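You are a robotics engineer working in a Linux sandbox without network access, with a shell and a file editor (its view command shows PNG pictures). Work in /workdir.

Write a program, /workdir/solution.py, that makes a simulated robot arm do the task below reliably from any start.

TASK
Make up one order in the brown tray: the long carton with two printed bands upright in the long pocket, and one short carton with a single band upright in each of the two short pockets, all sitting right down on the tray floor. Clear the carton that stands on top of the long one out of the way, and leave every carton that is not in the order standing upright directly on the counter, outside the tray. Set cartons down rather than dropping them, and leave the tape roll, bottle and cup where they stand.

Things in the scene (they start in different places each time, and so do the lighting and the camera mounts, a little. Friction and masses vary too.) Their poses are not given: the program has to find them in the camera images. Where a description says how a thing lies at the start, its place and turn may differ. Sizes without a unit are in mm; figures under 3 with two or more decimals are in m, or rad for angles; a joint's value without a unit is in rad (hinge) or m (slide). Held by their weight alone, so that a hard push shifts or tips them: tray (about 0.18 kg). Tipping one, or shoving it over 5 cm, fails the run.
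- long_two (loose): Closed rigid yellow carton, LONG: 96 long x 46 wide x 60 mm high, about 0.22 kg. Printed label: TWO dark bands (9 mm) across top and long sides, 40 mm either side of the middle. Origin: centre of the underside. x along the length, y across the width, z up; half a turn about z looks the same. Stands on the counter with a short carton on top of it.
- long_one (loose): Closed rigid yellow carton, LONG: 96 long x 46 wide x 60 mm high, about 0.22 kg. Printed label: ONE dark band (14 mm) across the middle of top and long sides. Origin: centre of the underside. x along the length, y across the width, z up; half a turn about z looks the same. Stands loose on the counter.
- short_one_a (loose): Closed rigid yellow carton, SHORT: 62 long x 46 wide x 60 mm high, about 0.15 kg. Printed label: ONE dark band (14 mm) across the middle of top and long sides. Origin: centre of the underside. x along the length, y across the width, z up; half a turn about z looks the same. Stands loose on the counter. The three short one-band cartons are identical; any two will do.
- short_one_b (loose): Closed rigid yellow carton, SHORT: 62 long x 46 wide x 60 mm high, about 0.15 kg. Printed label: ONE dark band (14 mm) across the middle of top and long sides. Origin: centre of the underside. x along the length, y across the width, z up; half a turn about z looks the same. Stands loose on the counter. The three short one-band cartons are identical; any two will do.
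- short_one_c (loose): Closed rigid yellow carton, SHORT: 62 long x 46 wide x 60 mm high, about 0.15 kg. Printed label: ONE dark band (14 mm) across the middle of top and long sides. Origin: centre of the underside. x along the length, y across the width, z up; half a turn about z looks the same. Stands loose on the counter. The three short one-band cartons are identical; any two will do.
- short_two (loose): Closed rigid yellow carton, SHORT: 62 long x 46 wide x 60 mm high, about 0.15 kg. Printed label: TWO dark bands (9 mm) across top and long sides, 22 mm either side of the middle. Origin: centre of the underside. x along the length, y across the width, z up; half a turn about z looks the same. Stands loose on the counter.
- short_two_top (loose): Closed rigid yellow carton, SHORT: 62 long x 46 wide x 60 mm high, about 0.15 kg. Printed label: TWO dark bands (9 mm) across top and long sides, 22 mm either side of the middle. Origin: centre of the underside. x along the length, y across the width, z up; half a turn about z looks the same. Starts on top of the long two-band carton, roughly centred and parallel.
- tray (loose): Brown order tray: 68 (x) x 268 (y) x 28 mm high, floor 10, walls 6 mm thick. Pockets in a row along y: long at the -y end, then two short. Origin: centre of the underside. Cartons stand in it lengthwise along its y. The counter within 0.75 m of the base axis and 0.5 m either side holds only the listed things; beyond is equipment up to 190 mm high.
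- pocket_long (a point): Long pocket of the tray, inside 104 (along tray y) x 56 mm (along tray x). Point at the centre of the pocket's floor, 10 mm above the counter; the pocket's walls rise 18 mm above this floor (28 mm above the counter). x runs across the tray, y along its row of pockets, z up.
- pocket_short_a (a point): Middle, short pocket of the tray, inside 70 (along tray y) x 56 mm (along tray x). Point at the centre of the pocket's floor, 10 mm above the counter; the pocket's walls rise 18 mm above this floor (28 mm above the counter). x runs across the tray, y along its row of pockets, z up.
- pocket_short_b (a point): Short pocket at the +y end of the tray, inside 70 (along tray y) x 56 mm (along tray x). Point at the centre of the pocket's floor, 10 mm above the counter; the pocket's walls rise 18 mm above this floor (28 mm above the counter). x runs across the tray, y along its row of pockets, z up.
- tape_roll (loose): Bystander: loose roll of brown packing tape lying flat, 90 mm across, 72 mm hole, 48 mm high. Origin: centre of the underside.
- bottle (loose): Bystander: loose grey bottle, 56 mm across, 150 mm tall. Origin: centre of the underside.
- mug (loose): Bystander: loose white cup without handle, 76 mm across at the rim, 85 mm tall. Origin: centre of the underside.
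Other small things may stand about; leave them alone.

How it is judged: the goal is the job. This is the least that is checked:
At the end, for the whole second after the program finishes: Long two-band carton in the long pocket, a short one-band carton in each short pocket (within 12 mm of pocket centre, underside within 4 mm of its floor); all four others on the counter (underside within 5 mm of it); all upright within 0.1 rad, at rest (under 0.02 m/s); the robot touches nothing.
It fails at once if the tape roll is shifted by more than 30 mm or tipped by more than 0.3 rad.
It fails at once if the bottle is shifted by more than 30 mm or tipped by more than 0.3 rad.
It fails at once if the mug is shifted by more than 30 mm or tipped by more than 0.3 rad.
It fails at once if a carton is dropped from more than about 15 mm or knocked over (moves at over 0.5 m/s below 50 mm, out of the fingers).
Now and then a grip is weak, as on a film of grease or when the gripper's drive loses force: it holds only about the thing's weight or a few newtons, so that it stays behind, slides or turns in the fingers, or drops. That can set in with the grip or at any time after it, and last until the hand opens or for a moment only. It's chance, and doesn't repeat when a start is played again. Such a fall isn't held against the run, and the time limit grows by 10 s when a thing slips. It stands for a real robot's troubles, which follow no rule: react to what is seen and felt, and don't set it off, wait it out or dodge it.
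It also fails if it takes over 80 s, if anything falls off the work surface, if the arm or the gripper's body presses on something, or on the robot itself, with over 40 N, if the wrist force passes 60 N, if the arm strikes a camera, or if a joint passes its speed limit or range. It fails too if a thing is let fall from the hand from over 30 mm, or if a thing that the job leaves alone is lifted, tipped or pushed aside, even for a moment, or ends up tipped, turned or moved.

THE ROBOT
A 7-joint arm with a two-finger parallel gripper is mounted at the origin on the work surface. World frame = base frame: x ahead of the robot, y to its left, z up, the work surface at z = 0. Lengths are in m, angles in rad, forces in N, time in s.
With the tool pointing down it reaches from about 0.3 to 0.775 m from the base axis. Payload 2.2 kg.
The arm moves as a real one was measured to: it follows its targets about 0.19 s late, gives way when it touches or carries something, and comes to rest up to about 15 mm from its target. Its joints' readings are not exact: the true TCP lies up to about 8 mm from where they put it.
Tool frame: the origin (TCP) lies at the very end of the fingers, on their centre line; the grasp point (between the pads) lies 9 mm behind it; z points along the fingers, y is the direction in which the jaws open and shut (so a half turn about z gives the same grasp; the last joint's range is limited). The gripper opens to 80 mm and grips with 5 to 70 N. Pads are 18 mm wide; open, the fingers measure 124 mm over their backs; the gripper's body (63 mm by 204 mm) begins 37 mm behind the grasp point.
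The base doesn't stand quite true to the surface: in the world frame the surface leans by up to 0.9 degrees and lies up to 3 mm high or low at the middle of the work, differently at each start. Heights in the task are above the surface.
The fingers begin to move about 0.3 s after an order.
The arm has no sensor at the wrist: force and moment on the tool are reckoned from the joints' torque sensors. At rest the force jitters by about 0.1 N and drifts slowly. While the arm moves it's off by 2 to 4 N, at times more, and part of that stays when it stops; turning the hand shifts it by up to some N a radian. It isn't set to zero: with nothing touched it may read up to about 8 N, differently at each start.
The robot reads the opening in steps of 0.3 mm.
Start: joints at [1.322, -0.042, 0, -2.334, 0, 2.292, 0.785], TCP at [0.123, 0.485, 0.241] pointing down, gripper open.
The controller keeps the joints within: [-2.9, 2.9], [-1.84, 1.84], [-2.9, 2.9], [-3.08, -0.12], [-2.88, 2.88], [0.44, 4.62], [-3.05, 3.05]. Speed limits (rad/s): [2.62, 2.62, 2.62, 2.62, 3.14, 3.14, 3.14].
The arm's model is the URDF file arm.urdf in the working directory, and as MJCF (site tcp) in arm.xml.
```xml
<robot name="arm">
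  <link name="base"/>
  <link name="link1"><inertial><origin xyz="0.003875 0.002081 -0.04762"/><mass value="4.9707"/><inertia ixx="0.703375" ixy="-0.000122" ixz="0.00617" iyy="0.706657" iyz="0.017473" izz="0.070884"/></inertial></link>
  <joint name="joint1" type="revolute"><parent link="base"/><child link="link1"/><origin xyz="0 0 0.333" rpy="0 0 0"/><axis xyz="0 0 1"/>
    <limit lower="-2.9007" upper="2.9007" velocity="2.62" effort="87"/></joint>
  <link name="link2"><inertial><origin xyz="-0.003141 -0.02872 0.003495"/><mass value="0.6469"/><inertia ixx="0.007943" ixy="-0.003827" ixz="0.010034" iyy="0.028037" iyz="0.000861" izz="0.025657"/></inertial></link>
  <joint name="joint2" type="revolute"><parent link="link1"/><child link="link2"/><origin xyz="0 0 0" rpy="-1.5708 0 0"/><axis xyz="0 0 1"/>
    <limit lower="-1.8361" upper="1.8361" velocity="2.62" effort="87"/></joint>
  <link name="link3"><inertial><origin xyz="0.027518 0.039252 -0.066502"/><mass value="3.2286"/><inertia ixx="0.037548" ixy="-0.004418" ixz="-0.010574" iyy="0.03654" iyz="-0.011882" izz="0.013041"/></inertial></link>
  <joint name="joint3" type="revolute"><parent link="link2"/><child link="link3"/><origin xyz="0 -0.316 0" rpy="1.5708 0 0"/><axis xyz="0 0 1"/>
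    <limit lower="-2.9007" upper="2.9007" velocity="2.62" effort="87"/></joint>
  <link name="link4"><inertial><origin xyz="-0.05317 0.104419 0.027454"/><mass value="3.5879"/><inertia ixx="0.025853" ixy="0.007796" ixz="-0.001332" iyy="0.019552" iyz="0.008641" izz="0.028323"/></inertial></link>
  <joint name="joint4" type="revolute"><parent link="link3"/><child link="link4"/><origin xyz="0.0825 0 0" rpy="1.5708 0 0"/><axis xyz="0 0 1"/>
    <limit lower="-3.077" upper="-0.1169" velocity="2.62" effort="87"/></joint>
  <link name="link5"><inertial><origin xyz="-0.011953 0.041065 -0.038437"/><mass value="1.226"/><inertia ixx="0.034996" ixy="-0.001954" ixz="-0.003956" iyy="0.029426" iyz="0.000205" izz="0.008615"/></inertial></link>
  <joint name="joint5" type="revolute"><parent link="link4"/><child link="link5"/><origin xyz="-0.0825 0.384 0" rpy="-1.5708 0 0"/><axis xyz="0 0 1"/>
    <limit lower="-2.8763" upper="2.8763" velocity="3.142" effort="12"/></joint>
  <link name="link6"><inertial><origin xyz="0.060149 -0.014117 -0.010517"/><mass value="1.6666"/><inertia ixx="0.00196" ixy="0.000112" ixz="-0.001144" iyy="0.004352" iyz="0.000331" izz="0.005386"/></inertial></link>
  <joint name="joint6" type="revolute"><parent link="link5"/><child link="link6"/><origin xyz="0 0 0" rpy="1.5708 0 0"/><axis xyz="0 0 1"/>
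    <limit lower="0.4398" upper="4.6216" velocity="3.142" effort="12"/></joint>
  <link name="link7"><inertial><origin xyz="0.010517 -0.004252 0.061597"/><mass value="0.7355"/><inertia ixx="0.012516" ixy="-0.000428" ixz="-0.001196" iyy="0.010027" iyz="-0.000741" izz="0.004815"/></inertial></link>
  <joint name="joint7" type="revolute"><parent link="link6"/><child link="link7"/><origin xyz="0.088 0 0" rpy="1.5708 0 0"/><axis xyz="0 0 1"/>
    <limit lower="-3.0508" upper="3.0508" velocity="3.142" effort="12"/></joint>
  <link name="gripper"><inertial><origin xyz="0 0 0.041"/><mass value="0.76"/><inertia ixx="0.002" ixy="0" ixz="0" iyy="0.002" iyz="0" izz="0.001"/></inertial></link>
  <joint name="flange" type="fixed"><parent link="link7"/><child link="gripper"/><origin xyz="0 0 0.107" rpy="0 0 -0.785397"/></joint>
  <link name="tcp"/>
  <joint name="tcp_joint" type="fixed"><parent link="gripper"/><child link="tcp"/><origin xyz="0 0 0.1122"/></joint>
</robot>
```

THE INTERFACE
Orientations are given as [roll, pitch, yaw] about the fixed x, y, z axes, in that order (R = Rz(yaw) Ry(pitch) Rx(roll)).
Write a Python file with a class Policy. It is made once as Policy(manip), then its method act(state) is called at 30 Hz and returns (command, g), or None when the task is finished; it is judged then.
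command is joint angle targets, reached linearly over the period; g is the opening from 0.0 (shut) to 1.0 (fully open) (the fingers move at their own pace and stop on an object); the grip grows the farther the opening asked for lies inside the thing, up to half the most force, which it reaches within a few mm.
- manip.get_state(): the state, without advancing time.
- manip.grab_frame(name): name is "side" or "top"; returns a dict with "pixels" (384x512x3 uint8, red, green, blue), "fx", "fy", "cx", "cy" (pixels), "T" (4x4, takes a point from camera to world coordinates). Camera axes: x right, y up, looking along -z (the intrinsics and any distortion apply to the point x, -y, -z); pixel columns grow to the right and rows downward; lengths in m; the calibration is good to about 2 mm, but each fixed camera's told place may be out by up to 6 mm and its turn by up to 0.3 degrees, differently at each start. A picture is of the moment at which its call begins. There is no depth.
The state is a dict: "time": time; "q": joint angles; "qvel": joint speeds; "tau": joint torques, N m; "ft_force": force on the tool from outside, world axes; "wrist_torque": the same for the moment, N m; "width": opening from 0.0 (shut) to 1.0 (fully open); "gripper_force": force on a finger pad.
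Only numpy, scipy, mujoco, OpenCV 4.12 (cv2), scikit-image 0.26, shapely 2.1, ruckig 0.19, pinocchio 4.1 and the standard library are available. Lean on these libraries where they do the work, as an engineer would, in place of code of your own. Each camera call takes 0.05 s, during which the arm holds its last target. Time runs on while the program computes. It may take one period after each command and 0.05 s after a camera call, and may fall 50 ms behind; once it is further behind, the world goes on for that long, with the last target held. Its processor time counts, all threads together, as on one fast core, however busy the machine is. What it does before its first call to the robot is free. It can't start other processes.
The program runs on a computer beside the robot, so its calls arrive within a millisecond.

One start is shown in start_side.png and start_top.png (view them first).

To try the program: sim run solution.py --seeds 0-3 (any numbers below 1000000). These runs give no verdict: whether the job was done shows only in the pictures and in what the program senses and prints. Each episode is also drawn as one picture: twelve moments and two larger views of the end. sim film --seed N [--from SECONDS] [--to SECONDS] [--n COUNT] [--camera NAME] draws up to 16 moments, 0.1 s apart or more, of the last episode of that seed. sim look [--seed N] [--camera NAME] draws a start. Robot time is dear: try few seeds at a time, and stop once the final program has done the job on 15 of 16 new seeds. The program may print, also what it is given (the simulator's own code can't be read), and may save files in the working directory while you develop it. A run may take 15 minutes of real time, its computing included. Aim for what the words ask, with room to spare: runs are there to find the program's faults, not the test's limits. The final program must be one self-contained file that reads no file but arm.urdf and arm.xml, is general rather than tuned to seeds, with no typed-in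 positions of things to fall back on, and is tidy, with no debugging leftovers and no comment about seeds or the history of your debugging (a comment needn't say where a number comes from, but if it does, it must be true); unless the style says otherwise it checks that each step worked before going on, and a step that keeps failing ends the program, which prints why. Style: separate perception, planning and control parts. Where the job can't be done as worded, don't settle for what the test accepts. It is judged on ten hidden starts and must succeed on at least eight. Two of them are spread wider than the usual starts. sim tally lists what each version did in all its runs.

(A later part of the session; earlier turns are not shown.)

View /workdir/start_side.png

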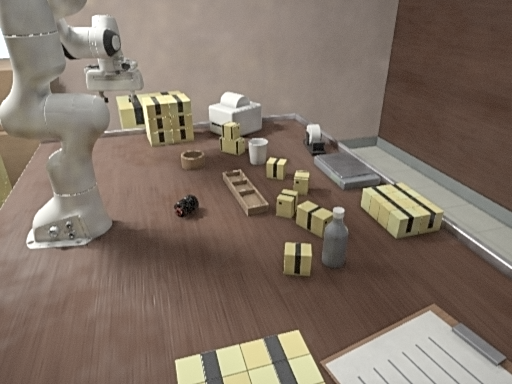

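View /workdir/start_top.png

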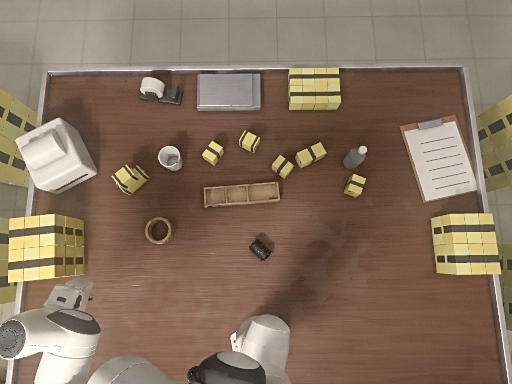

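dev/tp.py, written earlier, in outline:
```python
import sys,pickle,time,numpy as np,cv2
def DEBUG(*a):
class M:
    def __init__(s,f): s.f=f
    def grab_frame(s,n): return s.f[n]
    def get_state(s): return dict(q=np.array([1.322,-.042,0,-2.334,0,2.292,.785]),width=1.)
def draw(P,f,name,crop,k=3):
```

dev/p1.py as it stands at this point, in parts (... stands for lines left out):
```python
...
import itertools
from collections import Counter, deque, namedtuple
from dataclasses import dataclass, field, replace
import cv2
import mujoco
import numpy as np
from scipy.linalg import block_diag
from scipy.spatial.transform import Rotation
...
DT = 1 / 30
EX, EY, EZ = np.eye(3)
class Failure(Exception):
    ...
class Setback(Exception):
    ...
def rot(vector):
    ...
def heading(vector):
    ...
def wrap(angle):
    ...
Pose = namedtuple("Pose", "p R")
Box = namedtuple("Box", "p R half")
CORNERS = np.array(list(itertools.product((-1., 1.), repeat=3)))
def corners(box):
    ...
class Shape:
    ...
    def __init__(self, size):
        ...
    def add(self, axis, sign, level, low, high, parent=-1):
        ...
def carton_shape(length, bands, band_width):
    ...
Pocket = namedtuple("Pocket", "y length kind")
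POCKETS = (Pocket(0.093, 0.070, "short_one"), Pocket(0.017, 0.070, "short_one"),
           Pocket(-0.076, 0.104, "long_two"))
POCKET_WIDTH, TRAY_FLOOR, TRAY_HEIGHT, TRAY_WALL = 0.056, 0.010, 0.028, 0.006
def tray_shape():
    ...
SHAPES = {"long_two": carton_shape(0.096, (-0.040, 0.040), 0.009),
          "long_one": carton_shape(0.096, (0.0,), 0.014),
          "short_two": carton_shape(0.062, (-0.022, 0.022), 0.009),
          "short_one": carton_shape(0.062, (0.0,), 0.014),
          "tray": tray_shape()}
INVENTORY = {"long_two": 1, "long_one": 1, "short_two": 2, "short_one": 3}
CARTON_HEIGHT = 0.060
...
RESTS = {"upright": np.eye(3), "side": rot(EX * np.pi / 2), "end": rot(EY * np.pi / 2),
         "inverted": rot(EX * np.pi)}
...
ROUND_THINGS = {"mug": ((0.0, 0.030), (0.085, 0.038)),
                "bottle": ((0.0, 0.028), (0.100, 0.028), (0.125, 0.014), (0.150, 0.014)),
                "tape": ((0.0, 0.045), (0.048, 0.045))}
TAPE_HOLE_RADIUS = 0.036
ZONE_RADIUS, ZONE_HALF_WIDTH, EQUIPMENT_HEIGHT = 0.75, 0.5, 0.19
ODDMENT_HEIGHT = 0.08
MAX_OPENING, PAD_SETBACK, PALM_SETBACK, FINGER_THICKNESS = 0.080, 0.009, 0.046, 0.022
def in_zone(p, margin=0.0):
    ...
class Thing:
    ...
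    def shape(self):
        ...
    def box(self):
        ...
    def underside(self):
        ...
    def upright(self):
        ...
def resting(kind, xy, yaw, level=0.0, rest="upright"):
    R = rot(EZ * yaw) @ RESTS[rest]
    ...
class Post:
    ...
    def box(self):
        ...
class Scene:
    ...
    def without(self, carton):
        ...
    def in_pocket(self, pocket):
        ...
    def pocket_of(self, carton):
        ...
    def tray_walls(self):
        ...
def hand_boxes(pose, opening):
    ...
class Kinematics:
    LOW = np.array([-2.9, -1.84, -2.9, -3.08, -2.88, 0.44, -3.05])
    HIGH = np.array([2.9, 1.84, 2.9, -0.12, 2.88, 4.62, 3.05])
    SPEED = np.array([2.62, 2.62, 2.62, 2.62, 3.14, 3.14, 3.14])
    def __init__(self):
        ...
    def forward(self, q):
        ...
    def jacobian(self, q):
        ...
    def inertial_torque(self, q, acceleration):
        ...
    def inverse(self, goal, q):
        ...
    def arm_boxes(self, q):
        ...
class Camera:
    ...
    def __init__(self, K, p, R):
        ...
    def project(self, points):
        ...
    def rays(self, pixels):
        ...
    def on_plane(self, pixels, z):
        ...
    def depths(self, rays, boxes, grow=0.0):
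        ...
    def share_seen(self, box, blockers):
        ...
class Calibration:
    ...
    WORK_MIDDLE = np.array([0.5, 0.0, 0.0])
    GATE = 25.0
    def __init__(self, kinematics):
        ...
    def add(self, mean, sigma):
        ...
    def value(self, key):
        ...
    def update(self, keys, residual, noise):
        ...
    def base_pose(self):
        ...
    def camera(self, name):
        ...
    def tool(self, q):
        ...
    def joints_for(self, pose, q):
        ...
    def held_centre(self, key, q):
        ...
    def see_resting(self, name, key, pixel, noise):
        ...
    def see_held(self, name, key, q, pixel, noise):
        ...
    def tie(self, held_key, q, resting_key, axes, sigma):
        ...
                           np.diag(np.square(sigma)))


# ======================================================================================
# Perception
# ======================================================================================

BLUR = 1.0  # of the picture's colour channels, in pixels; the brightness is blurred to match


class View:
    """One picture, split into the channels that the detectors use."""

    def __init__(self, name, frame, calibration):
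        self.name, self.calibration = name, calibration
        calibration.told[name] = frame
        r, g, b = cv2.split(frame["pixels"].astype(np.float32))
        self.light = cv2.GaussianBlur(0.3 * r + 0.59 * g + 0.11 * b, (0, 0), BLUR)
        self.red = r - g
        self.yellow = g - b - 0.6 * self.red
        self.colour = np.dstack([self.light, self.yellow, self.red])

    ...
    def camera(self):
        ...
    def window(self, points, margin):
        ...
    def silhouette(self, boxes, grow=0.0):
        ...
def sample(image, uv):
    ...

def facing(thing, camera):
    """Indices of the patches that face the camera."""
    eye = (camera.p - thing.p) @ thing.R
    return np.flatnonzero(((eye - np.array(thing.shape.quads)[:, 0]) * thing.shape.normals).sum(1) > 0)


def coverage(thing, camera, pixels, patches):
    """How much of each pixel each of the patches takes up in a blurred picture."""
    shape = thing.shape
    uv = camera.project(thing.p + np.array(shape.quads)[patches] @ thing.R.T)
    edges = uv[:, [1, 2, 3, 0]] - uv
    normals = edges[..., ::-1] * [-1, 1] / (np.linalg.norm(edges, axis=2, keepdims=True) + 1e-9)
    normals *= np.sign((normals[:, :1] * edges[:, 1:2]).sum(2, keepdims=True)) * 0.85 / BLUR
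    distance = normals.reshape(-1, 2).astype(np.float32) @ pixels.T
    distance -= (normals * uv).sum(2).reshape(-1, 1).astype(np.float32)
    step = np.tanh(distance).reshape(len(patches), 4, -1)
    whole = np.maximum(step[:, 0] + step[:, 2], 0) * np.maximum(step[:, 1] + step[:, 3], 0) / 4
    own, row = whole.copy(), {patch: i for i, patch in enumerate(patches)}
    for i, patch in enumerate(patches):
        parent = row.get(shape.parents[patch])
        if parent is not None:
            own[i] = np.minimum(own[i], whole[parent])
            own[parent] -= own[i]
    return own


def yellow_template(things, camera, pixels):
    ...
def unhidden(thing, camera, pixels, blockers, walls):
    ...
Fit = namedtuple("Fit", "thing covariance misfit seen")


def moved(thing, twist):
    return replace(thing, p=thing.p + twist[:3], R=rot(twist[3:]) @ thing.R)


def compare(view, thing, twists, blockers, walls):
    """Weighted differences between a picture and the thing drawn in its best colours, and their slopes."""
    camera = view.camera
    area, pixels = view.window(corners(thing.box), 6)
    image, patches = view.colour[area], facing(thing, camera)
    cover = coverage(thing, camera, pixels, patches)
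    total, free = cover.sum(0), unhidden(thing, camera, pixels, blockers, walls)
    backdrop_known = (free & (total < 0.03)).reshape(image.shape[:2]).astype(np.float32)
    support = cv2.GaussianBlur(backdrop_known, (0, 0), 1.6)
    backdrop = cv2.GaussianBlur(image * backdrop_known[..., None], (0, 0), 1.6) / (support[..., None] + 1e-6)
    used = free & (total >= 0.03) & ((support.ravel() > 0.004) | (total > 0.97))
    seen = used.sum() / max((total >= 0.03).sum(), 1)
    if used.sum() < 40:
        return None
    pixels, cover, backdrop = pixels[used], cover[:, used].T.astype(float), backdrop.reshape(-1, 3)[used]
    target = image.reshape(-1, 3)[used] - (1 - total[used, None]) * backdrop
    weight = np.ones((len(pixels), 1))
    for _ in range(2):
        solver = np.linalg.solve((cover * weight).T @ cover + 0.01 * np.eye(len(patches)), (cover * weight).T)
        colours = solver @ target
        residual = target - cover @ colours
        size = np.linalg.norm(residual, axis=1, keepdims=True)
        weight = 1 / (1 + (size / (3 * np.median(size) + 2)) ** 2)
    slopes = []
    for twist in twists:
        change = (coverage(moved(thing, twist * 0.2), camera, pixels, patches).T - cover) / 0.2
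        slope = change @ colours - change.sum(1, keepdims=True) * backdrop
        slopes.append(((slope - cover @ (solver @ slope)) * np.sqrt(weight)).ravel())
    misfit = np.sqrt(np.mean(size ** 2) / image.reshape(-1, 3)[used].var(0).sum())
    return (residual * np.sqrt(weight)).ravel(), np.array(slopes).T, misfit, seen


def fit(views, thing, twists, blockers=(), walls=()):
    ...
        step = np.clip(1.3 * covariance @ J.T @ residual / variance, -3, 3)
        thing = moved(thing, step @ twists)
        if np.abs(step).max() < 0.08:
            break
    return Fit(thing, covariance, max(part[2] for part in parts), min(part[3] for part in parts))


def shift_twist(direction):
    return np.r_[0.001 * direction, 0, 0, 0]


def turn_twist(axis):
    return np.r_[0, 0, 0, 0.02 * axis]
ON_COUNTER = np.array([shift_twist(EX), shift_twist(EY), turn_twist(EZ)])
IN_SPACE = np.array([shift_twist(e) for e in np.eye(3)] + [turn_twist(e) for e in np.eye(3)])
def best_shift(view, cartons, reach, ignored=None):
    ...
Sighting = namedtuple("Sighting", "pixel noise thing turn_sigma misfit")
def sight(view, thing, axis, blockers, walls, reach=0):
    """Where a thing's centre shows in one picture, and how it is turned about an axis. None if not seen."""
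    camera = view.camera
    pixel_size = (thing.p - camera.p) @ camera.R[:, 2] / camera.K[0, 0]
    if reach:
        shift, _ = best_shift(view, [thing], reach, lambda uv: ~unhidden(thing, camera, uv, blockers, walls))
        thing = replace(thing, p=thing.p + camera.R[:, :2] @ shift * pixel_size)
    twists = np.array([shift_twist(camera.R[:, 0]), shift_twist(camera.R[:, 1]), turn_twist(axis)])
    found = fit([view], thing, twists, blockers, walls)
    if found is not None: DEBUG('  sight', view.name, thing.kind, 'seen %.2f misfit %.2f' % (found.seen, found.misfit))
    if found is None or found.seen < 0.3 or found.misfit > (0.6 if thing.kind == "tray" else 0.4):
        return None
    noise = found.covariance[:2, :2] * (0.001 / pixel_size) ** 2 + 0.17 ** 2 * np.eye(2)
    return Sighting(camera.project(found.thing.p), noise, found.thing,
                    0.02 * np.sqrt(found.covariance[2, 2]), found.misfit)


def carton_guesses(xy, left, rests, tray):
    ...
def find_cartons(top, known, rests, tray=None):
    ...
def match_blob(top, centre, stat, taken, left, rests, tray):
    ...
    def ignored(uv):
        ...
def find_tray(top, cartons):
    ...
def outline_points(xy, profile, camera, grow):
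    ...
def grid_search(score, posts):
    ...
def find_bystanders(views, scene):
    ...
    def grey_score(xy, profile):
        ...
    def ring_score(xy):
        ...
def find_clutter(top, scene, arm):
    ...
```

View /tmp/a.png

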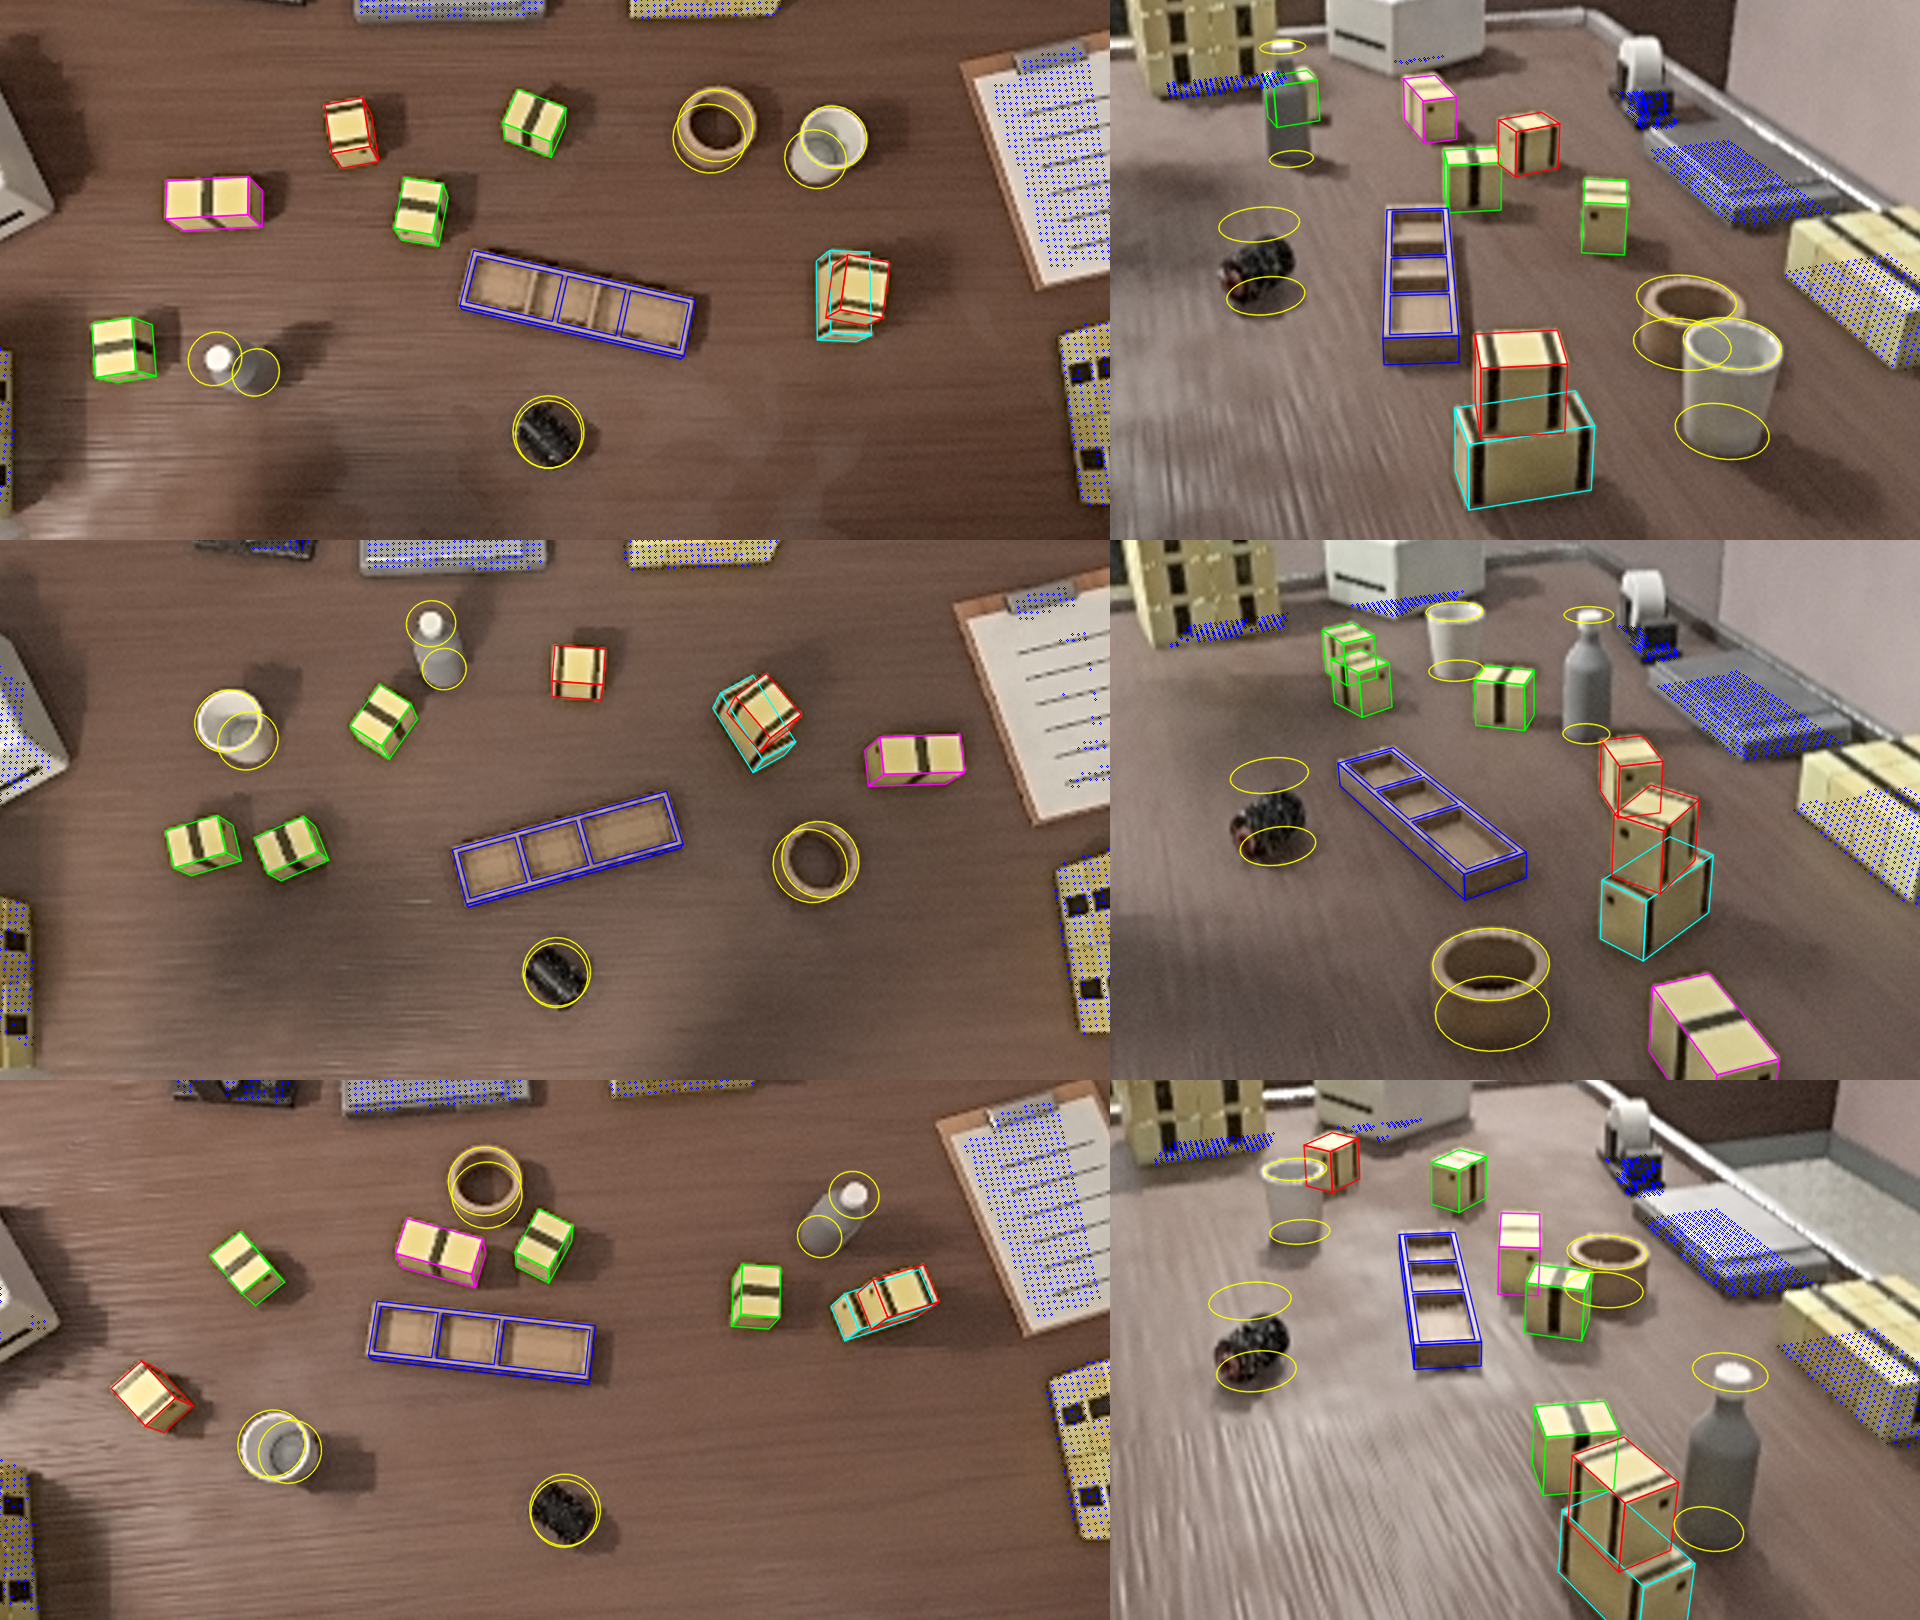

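```bash
cd /workdir; cat > dev/zoom.py <<'E'
import sys; sys.path.insert(0,'dev')
from tp import *
s=int(sys.argv[1]); P=survey(s); rows=[]
for view in P.views():
    row=[];row2=[]
    for t in [P.scene.tray]+P.scene.cartons[:5]+P.scene.cartons[-2:-1]:
        cam=view.camera; sg=sight(view,t,EZ,*P.surroundings(t)); t=sg.thing if sg else t
        c=np.round(cam.project(t.p)).astype(int); w=44 if t.kind=='tray' else 17; k=7; h=32
        sl=np.s_[c[1]-h:c[1]+h,c[0]-w:c[0]+w]
        im=cv2.resize(L[s][view.name]['pixels'][sl][...,::-1],None,fx=k,fy=k,interpolation=cv2.INTER_NEAREST); row2.append(im.copy())
        for i in facing(t,cam):
            cv2.polylines(im,[np.round(((cam.project(t.p+t.shape.quads[i]@t.R.T)-c+[w,h]+.5)*k-.5)*16).astype('i4')],True,(255,0,0),1,cv2.LINE_AA,4)
        row.append(im)
    rows+=[np.hstack(row2),np.hstack(row)]
cv2.imwrite('/tmp/a.png',np.vstack(rows))
E
OMP_NUM_THREADS=1 python dev/zoom.py 1; python -m cProfile -s cumtime dev/tp.py 1-1 | head -40
```

```bash
cd /workdir; OMP_NUM_THREADS=1 python dev/zoom.py 1
```

View /tmp/a.png

```text
1 cpu 6.31 4 [-4.882 -9.818  1.68 ] [ 2.115 -1.628  0.215 -0.686 -1.877  1.382 -3.34   2.23   3.327  2.492 -1.203  1.846]
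         753000 function calls (738309 primitive calls) in 5.843 seconds

   Ordered by: cumulative time

   ncalls  tottime  percall  cumtime  percall filename:lineno(function)
    388/1    0.053    0.000    5.851    5.851 {built-in method builtins.exec}
        1    0.001    0.001    5.851    5.851 tp.py:1(<module>)
        1    0.000    0.000    4.171    4.171 tp.py:24(survey)
        1    0.005    0.005    4.165    4.165 <string>:803(first_survey)
       58    0.009    0.000    2.859    0.049 __init__.py:1(<module>)
        1    0.005    0.005    2.066    2.066 <string>:598(find_cartons)
        6    0.025    0.004    2.026    0.338 <string>:628(match_blob)
      451    0.045    0.000    1.926    0.004 <string>:549(best_shift)
    485/6    0.008    0.000    1.387    0.231 <frozen importlib._bootstrap>:1349(_find_and_load)
    484/6    0.005    0.000    1.387    0.231 <frozen importlib._bootstrap>:1304(_find_and_load_unlocked)
    464/7    0.004    0.000    1.383    0.198 <frozen importlib._bootstrap>:911(_load_unlocked)
    369/7    0.003    0.000    1.382    0.197 <frozen importlib._bootstrap_external>:1017(exec_module)
  1146/12    0.006    0.000    1.380    0.115 <frozen importlib._bootstrap>:480(_call_with_frames_removed)
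      451    0.976    0.002    0.976    0.002 {matchTemplate}
   458/47    0.002    0.000    0.944    0.020 {built-in method builtins.__import__}
  800/550    0.004    0.000    0.827    0.002 <frozen importlib._bootstrap>:1398(_handle_fromlist)
       26    0.014    0.001    0.813    0.031 <string>:519(fit)
       90    0.104    0.001    0.777    0.009 <string>:487(compare)
        2    0.006    0.003    0.719    0.360 <string>:696(find_bystanders)
        6    0.005    0.001    0.707    0.118 <string>:685(grid_search)
    73/48    0.000    0.000    0.590    0.012 <frozen importlib._bootstrap_external>:1323(exec_module)
    73/48    0.133    0.002    0.590    0.012 {built-in method _imp.exec_dynamic}
      907    0.484    0.001    0.584    0.001 <string>:437(coverage)
       12    0.000    0.000    0.580    0.048 <string>:725(<lambda>)
       12    0.003    0.000    0.580    0.048 <string>:706(grey_score)
       72    0.001    0.000    0.572    0.008 <string>:709(<genexpr>)
       16    0.001    0.000    0.570    0.036 <string>:790(locate)
      451    0.054    0.000    0.502    0.001 <string>:457(yellow_template)
       16    0.001    0.000    0.489    0.031 <string>:568(sight)
        1    0.022    0.022    0.434    0.434 <string>:646(find_tray)
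        1    0.000    0.000    0.385    0.385 _util.py:1(<module>)
        1    0.000    0.000    0.380    0.380 _array_api.py:1(<module>)
       48    0.244    0.005    0.334    0.007 <string>:670(outline_points)
7731/7146    0.008    0.000    0.315    0.000 {built-in method builtins.hasattr}
```

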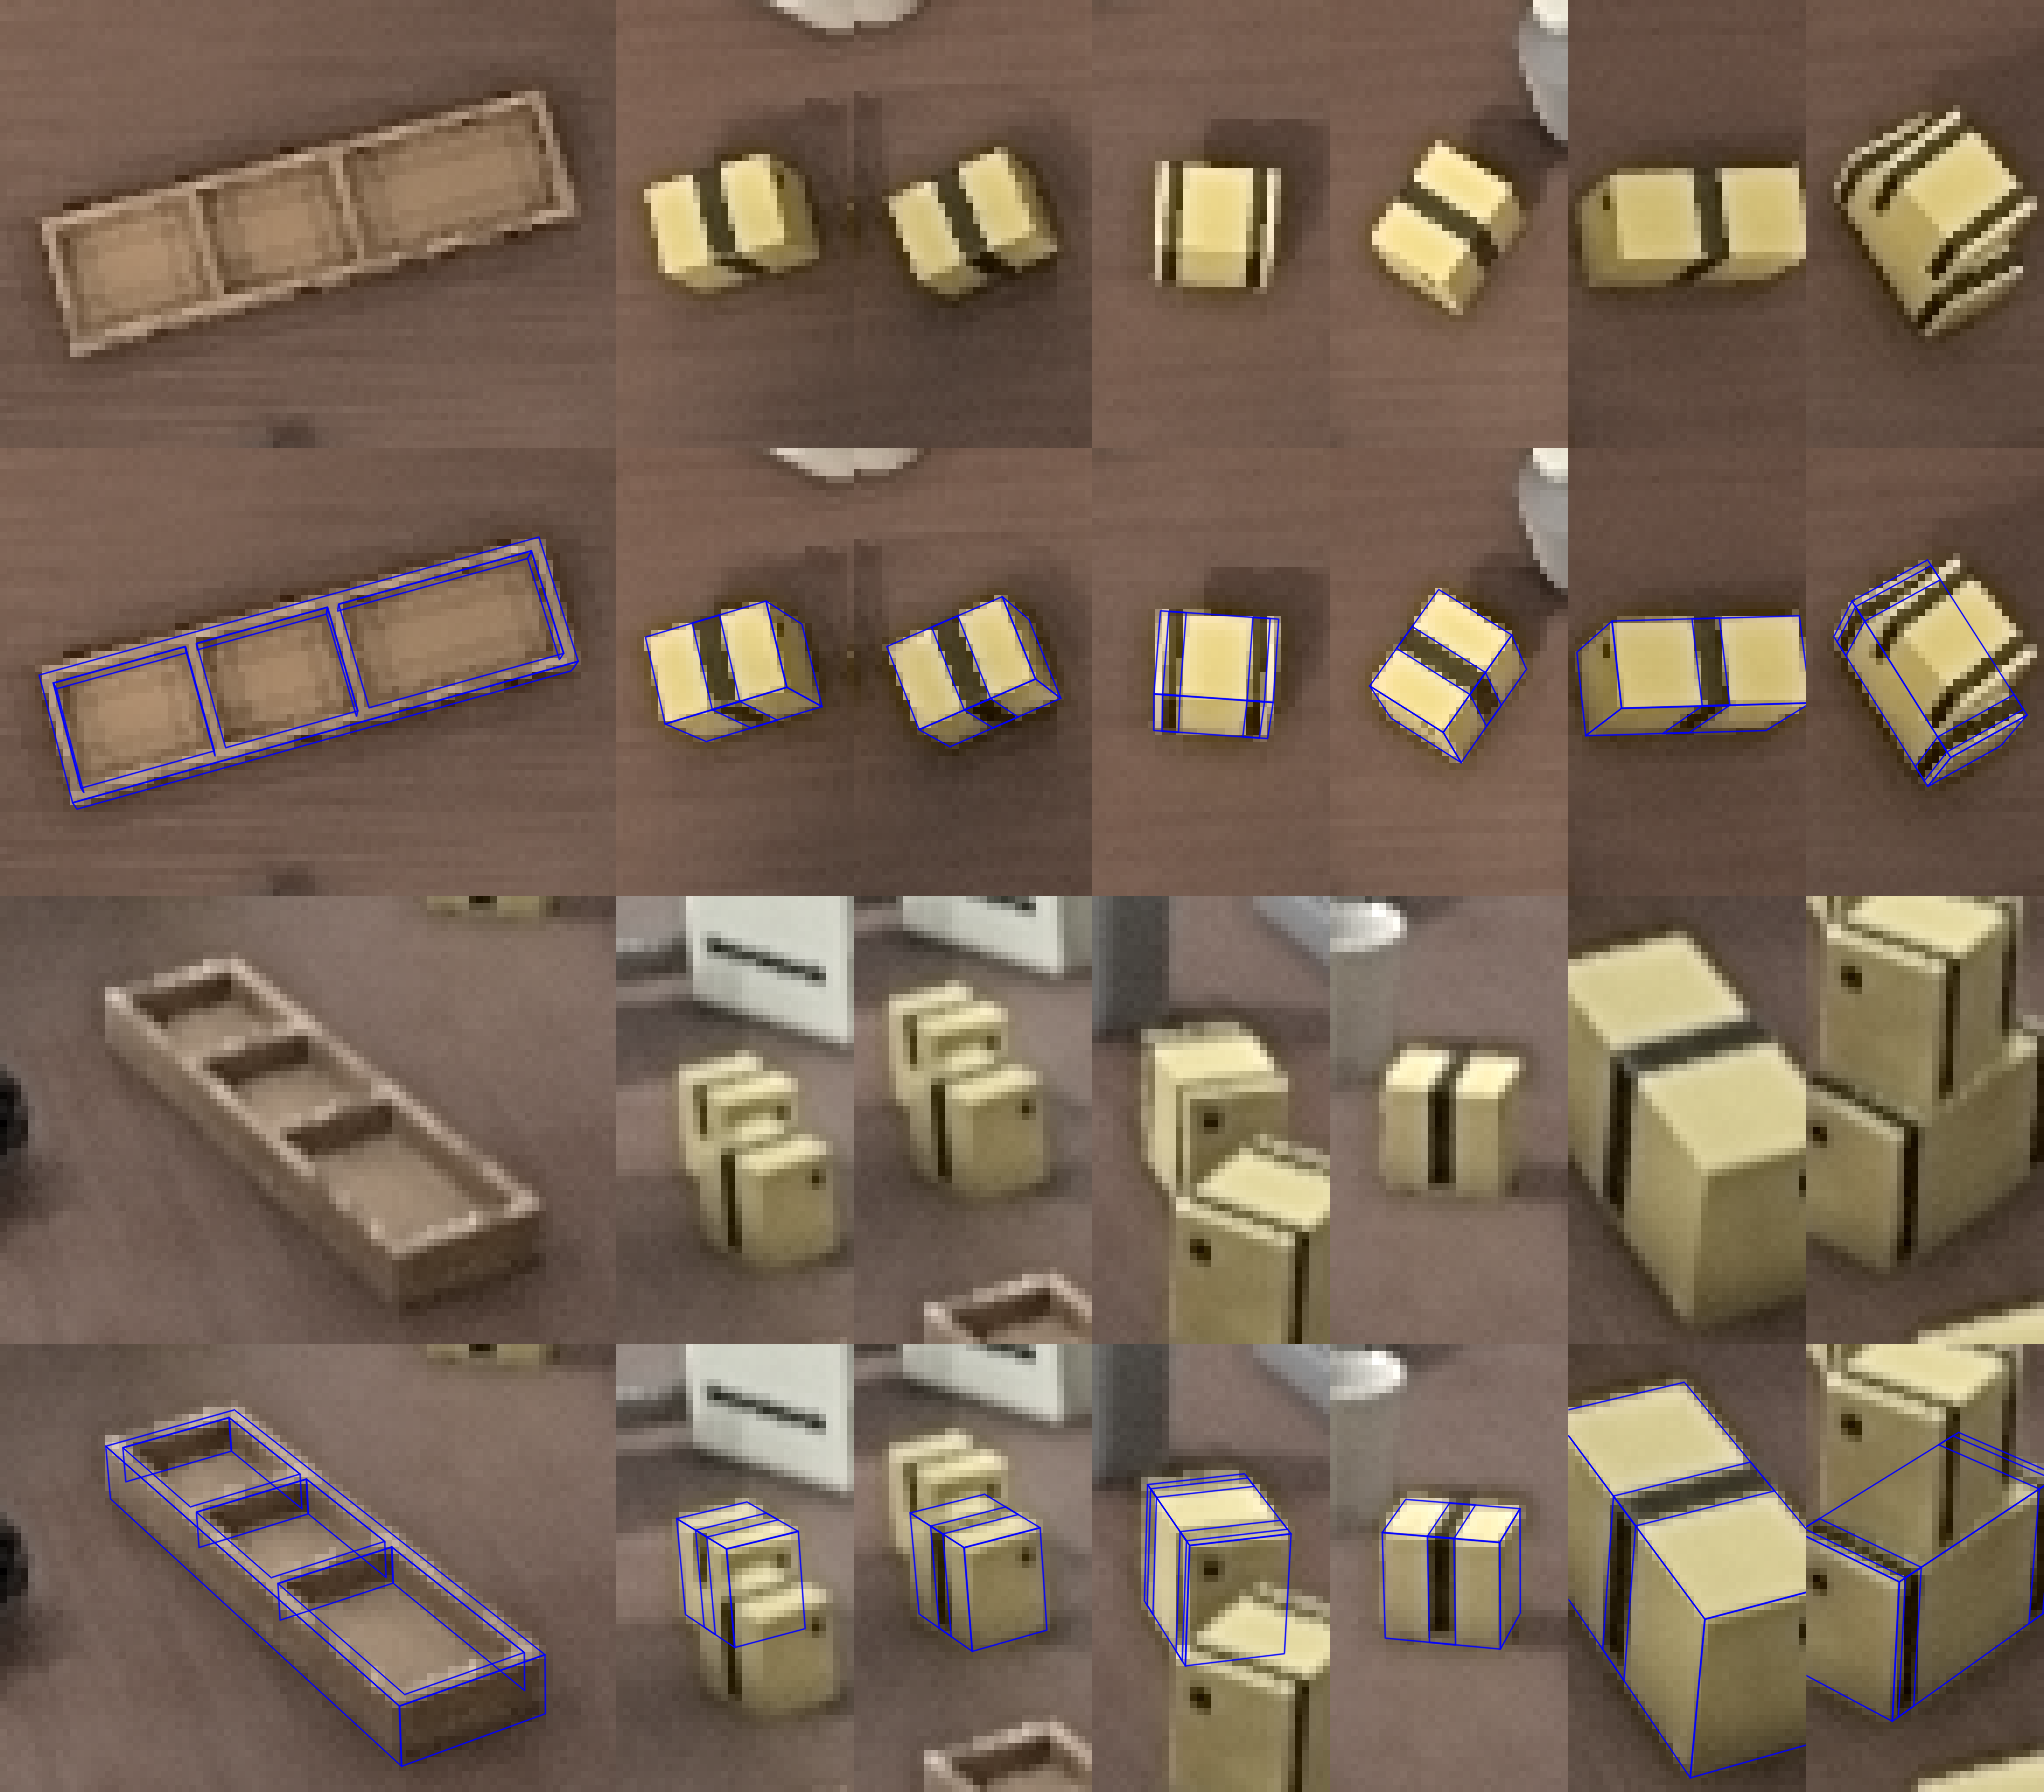

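```bash
cd /workdir; python - <<'E'
s=open('dev/p1.py').read()
s=s.replace('''BLUR = 1.0  # of the picture's colour channels, in pixels; the brightness is blurred to match
''','''BLUR = 1.1  # of the picture's colour channels, in pixels
SHARP_BLUR = 0.7  # of its brightness, once lightly smoothed
''')
s=s.replace('''        self.light = cv2.GaussianBlur(0.3 * r + 0.59 * g + 0.11 * b, (0, 0), BLUR)
''','''        brightness = 0.3 * r + 0.59 * g + 0.11 * b
        self.light = cv2.GaussianBlur(brightness, (0, 0), BLUR)
        self.sharp = cv2.GaussianBlur(brightness, (0, 0), SHARP_BLUR)[..., None]
''')
s=s.replace("def coverage(thing, camera, pixels, patches):","def coverage(thing, camera, pixels, patches, blur=BLUR):").replace("0.85 / BLUR","0.85 / blur")
a=s.index("def compare("); b=s.index("def shift_twist")
s=s[:a]+'''def compare(view, thing, twists, window, fine):
    """Weighted differences between a picture and the thing drawn in its best colours, and their slopes.

    The coarse comparison is of blurred colours. The fine one is of the brightness steps from pixel to
    pixel, which soft shadows hardly disturb.
    """
    camera, area, pixels, free = window
    image, blur = (view.sharp[area], SHARP_BLUR) if fine else (view.colour[area], BLUR)
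    size, patches = image.shape[:2], facing(thing, camera)
    cover = coverage(thing, camera, pixels, patches, blur)
    total = cover.sum(0)
    clear = (free & (total < 0.03)).reshape(size).astype(np.float32)
    support = cv2.GaussianBlur(clear, (0, 0), 1.5 * blur).reshape(-1, 1)
    backdrop = cv2.GaussianBlur(image * clear[..., None], (0, 0), 1.5 * blur).reshape(len(pixels), -1) / (support + 1e-6)
    used = free & (total >= 0.005) & ((support[:, 0] > 0.004) | (total > 0.97))
    if used.sum() < 40:
        return None
    seen = used.sum() / (total >= 0.005).sum()
    index = np.where(used, np.cumsum(used) - 1, -1).reshape(size)
    pairs = np.c_[np.r_[index[1:].ravel(), index[:, 1:].ravel()], np.r_[index[:-1].ravel(), index[:, :-1].ravel()]]
    first, second = pairs[(pairs >= 0).all(1)].T

    def detail(values):
        return values[first] - values[second] if fine else values

    pixels, cover, backdrop, shown = pixels[used], cover[:, used].T, backdrop[used], image.reshape(len(used), -1)[used]
    basis, target = detail(cover).astype(float), detail(shown - (1 - total[used, None]) * backdrop)
    weight = np.ones((len(basis), 1))
    for _ in range(2):
        solver = np.linalg.solve((basis * weight).T @ basis + 1e-3 * np.eye(len(patches)), (basis * weight).T)
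        colours = solver @ target
        residual = target - basis @ colours
        error = np.linalg.norm(residual, axis=1, keepdims=True)
        weight = 1 / (1 + (error / (ROB * np.mean(error) + 2)) ** 2)
    slopes = []
    for twist in twists:
        change = (coverage(moved(thing, twist * 0.2), camera, pixels, patches, blur).T - cover) / 0.2
        slope = detail(change @ colours - change.sum(1, keepdims=True) * backdrop)
        slopes.append(((slope - basis @ (solver @ slope)) * np.sqrt(weight)).ravel())
    misfit = np.sqrt(np.mean(error ** 2) / detail(shown).var(0).sum())
    return (residual * np.sqrt(weight)).ravel(), np.array(slopes).T, misfit, seen


def fit(views, thing, twists, blockers=(), walls=()):
    """Move a thing along the twists (each about a millimetre's worth) until it matches the pictures."""
    correlated_pixels = 10
    for fine, tolerance in ((False, 0.8), (True, 0.1)):
        windows = []
        for view in views:
            camera, (area, pixels) = view.camera, view.window(corners(thing.box), 4 if fine else 7)
            windows.append((camera, area, pixels, unhidden(thing, camera, pixels, blockers, walls)))
        for _ in range(8):
            parts = [compare(view, thing, twists, window, fine) for view, window in zip(views, windows)]
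            parts = [part for part in parts if part is not None]
            if not parts:
                return None
            residual, J = (np.concatenate([part[k] for part in parts]) for k in (0, 1))
            variance = np.mean(residual ** 2) * correlated_pixels
            covariance = np.linalg.inv(J.T @ J / variance + np.eye(len(twists)) / 100)
            step = np.clip(1.3 * covariance @ J.T @ residual / variance, -3, 3)
            thing = moved(thing, step @ twists)
            if np.abs(step).max() < tolerance:
                break
    return Fit(thing, covariance, max(part[2] for part in parts), min(part[3] for part in parts))


ROB=4
'''+s[b:]
s=s.replace('found.misfit > (0.6 if thing.kind == "tray" else 0.4)','found.misfit > 0.75')
open('dev/p1.py','w').write(s)
E
cat > dev/cons.py <<'E'
import sys; sys.path.insert(0,'dev')
import tp
from tp import *
from scipy.optimize import least_squares
Ps=[survey(s) for s in range(9)]
def run(show=False):
    out=[];yaws=[]
    for P in Ps:
        obs=[]; vs=P.views()
        for t in [P.scene.tray]+P.scene.cartons:
            sg=[]
            for v in vs:
                b,w=P.surroundings(t)
                if v.camera.share_seen(t.box,b)<.5 and v.name=='side': sg.append(None); continue
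                sg.append(sight(v,t,EZ,b,w))
            if None not in sg and not(t.kind=='long_two'): obs.append((t,sg)); yaws.append(np.degrees(wrap(heading(sg[0].thing.R[:,0])-heading(sg[1].thing.R[:,0]))))
        c=P.calibration; m0=c.mean.copy(); idx=np.r_[0:3,10:22]; sig=np.r_[.008,.008,.002,[.003]*12]
        def res(x):
            c.mean[idx]=x*sig; a,b=c.camera('top'),c.camera('side')
            return np.r_[np.concatenate([b.project(a.on_plane(sg[0].pixel,t.p[2])[0])-sg[1].pixel for t,sg in obs])/.25,x]
        o=least_squares(res,m0[idx]/sig); c.mean[:]=m0; r=o.fun[:-15].reshape(-1,2)*.25; out+=list(r)
        if show:
            print(o.x)
            for (t,sg),e in zip(obs,r): print('  ',t.kind,t.p,e,'%.2f %.2f'%(sg[0].misfit,sg[1].misfit),np.sqrt(np.diag(sg[1].noise)))
    return len(out),np.sqrt(np.mean(np.square(out),0)),np.std(yaws)
print(run(True))
for sb in (.55,.7,.9):
  for rob in (2,4,8):
    tp.SHARP_BLUR=sb; tp.ROB=rob; print(sb,rob,run())
E
OMP_NUM_THREADS=1 python dev/cons.py;  OMP_NUM_THREADS=1 python dev/tp.py 0-8 -v | grep "  tray"
```

```text
[-1.069 -0.015  0.06  -0.227 -0.087 -0.1   -0.05   0.439  0.432  0.227  0.086  0.19  -0.221 -0.324 -0.651]
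   tray [ 0.448 -0.046  0.014] [ 0.002 -0.17 ] 0.43 0.38 [0.173 0.172]
   short_one [0.561 0.136 0.03 ] [0.007 0.036] 0.20 0.37 [0.177 0.179]
   long_one [0.576 0.384 0.03 ] [0.036 0.186] 0.18 0.42 [0.178 0.177]
   short_two [0.662 0.221 0.03 ] [-0.063  0.012] 0.21 0.35 [0.179 0.177]
   short_one [ 0.669 -0.001  0.03 ] [ 0.114 -0.135] 0.21 0.42 [0.184 0.175]
   short_two [ 0.443 -0.358  0.09 ] [-0.056  0.074] 0.20 0.32 [0.172 0.175]
[-0.395 -1.17   0.676  0.683 -0.734  0.154 -0.632 -0.792  0.155 -0.674  0.73   0.859  0.838 -0.398  0.531]
   tray [ 0.443 -0.024  0.014] [-0.105 -0.124] 0.49 0.49 [0.175 0.172]
   short_two [ 0.66  -0.047  0.03 ] [-0.065 -0.218] 0.20 0.40 [0.183 0.178]
   short_one [0.46 0.41 0.03] [0.105 0.179] 0.21 0.40 [0.185 0.18 ]
   short_one [0.452 0.305 0.03 ] [0.004 0.041] 0.21 0.49 [0.187 0.182]
   short_one [0.606 0.194 0.03 ] [ 0.056 -0.045] 0.20 0.39 [0.184 0.18 ]
   long_one [ 0.533 -0.449  0.03 ] [0.062 0.066] 0.24 0.38 [0.172 0.172]
   short_two [ 0.581 -0.258  0.09 ] [-0.087  0.041] 0.18 0.47 [0.177 0.173]
[-1.244  0.069 -0.051 -0.207  0.139 -0.392  0.39   0.325  0.208  0.208 -0.138  0.316 -0.451 -0.153 -0.419]
   tray [0.51  0.072 0.014] [-0.278 -0.376] 0.46 0.38 [0.173 0.172]
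   long_one [0.622 0.112 0.03 ] [0.164 0.171] 0.21 0.39 [0.18  0.175]
   short_one [0.624 0.349 0.03 ] [0.092 0.023] 0.20 0.42 [0.184 0.178]
   short_one [ 0.62  -0.015  0.03 ] [ 0.065 -0.18 ] 0.17 0.36 [0.192 0.177]
   short_one [ 0.532 -0.266  0.03 ] [-0.108  0.067] 0.19 0.34 [0.175 0.175]
   short_two [0.475 0.466 0.03 ] [0.002 0.271] 0.24 0.42 [0.184 0.185]
   short_two [ 0.502 -0.415  0.09 ] [0.086 0.039] 0.24 0.33 [0.174 0.172]
[-0.029  1.748  0.28   0.181  0.284 -0.976  0.635  0.186 -0.148 -0.186 -0.284  1.396  0.909  0.154  0.312]
   tray [ 0.468 -0.109  0.014] [-0.311 -0.236] 0.47 0.45 [0.173 0.172]
   short_one [ 0.546 -0.353  0.03 ] [0.152 0.036] 0.19 0.38 [0.174 0.173]
   short_two [ 0.676 -0.016  0.03 ] [0.038 0.053] 0.19 0.47 [0.204 0.18 ]
   long_one [0.596 0.012 0.03 ] [ 0.108 -0.033] 0.19 0.38 [0.175 0.174]
   short_one [0.536 0.436 0.03 ] [-0.099  0.074] 0.23 0.36 [0.182 0.179]
   short_one [ 0.414 -0.457  0.03 ] [-0.044 -0.003] 0.20 0.35 [0.172 0.172]
   short_two [ 0.664 -0.181  0.09 ] [0.119 0.058] 0.20 0.39 [0.179 0.174]
[ 0.247 -0.285 -0.192  0.479 -0.364  0.338 -0.597  0.048  1.441 -0.48   0.364 -0.627 -0.179 -0.382 -0.955]
   tray [ 0.526 -0.102  0.014] [ 1.053 -0.976] 0.56 0.39 [0.172 0.172]
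   short_one [0.618 0.252 0.03 ] [-0.246  0.168] 0.22 0.37 [0.187 0.183]
   short_two [0.483 0.259 0.03 ] [-0.212  0.401] 0.21 0.45 [0.181 0.183]
   long_one [ 0.536 -0.48   0.03 ] [-0.203  0.197] 0.20 0.33 [0.171 0.171]
   short_two [ 0.502 -0.361  0.09 ] [-0.334  0.21 ] 0.19 0.46 [0.193 0.173]
[-1.63   0.151  0.14   0.001 -0.372  0.429 -0.395 -0.188  0.829 -0.001  0.37  -0.219 -0.682  0.2   -0.81 ]
   tray [0.446 0.019 0.014] [-0.218 -0.14 ] 0.43 0.39 [0.173 0.172]
   long_one [ 0.557 -0.295  0.03 ] [0.079 0.013] 0.20 0.40 [0.179 0.174]
   short_one [0.492 0.293 0.03 ] [0.045 0.11 ] 0.22 0.47 [0.192 0.176]
   short_two [0.689 0.063 0.03 ] [-0.027  0.008] 0.20 0.51 [0.186 0.181]
   short_one [0.574 0.231 0.03 ] [0.074 0.132] 0.22 0.44 [0.184 0.176]
   short_two [ 0.686 -0.125  0.09 ] [-0.084 -0.05 ] 0.19 0.37 [0.175 0.175]
   short_one [0.432 0.525 0.03 ] [ 0.172 -0.039] 0.19 0.45 [0.196 0.18 ]
[-0.13  -0.024 -0.28   0.19   0.545 -0.571  0.933 -0.261 -0.528 -0.19  -0.545  0.151 -0.478  0.209  0.677]
   tray [ 0.483 -0.106  0.014] [-0.256 -0.054] 0.49 0.43 [0.173 0.173]
   long_one [ 0.664 -0.062  0.03 ] [-0.065  0.039] 0.20 0.36 [0.175 0.173]
   short_one [0.527 0.255 0.03 ] [0.115 0.337] 0.19 0.37 [0.177 0.187]
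   short_one [0.68  0.169 0.03 ] [-0.03  -0.098] 0.24 0.43 [0.184 0.174]
   short_two [0.522 0.451 0.03 ] [-0.025 -0.16 ] 0.23 0.46 [0.208 0.2  ]
   short_two [ 0.609 -0.341  0.09 ] [ 0.217 -0.038] 0.19 0.40 [0.186 0.173]
[-1.145  0.129 -0.015 -0.296  0.059  0.015  0.209  0.241  0.067  0.297 -0.059 -0.038 -0.638  0.011 -0.361]
   tray [0.569 0.096 0.014] [-0.071 -0.04 ] 0.49 0.40 [0.173 0.173]
   long_one [0.566 0.334 0.03 ] [0.016 0.128] 0.19 0.42 [0.184 0.176]
   short_one [ 0.386 -0.366  0.03 ] [0.001 0.036] 0.18 0.33 [0.172 0.173]
   short_two [0.464 0.426 0.03 ] [0.119 0.086] 0.23 0.33 [0.174 0.179]
   short_one [0.381 0.284 0.03 ] [-0.073 -0.116] 0.21 0.38 [0.182 0.178]
   short_two [ 0.528 -0.297  0.09 ] [ 0.032 -0.064] 0.21 0.28 [0.174 0.176]
[ 0.23  -0.027  0.163 -0.024 -0.32  -0.104 -0.33   0.26   0.104  0.024  0.32   0.348  0.56  -0.327 -0.114]
   tray [0.455 0.162 0.014] [ 0.238 -1.137] 0.55 0.44 [0.176 0.174]
   long_one [0.582 0.195 0.03 ] [0.04  0.154] 0.18 0.32 [0.177 0.175]
   short_one [0.705 0.068 0.03 ] [-0.029 -0.045] 0.21 0.38 [0.186 0.175]
   short_one [0.294 0.307 0.03 ] [-0.126  0.507] 0.19 0.35 [0.177 0.175]
   short_one [ 0.646 -0.233  0.03 ] [-0.013  0.207] 0.20 0.35 [0.172 0.172]
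   short_two [ 0.582 -0.028  0.09 ] [-0.09   0.097] 0.20 0.42 [0.179 0.175]
   short_two [0.467 0.534 0.03 ] [-0.016  0.176] 0.19 0.33 [0.176 0.179]
(58, array([0.189, 0.252]), np.float64(0.7552952679394189))
0.55 2 (58, array([0.2  , 0.257]), np.float64(0.7462425405855376))
0.55 4 (58, array([0.202, 0.247]), np.float64(0.7408425294683484))
0.55 8 (58, array([0.203, 0.242]), np.float64(0.7511289336695312))
0.7 2 (58, array([0.187, 0.261]), np.float64(0.7557322506249616))
0.7 4 (58, array([0.189, 0.252]), np.float64(0.7552952679394189))
0.7 8 (58, array([0.19 , 0.245]), np.float64(0.7519379040698484))
0.9 2 (58, array([0.183, 0.271]), np.float64(0.93389100625605))
0.9 4 (58, array([0.19 , 0.267]), np.float64(0.9534749595701814))
0.9 8 (58, array([0.196, 0.262]), np.float64(1.0399324576928575))
  tray [np.float64(0.51), np.float64(0.43)]
  tray [np.float64(0.49), np.float64(0.56)]
  tray [np.float64(0.56), np.float64(0.47)]
  tray [np.float64(0.47), np.float64(0.58)]
  tray [np.float64(0.57), np.float64(0.56)]
  tray [np.float64(0.51), np.float64(0.43)]
  tray [np.float64(0.55), np.float64(0.49)]
  tray [np.float64(0.58), np.float64(0.49)]
  tray [np.float64(0.55), np.float64(0.56)]
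```

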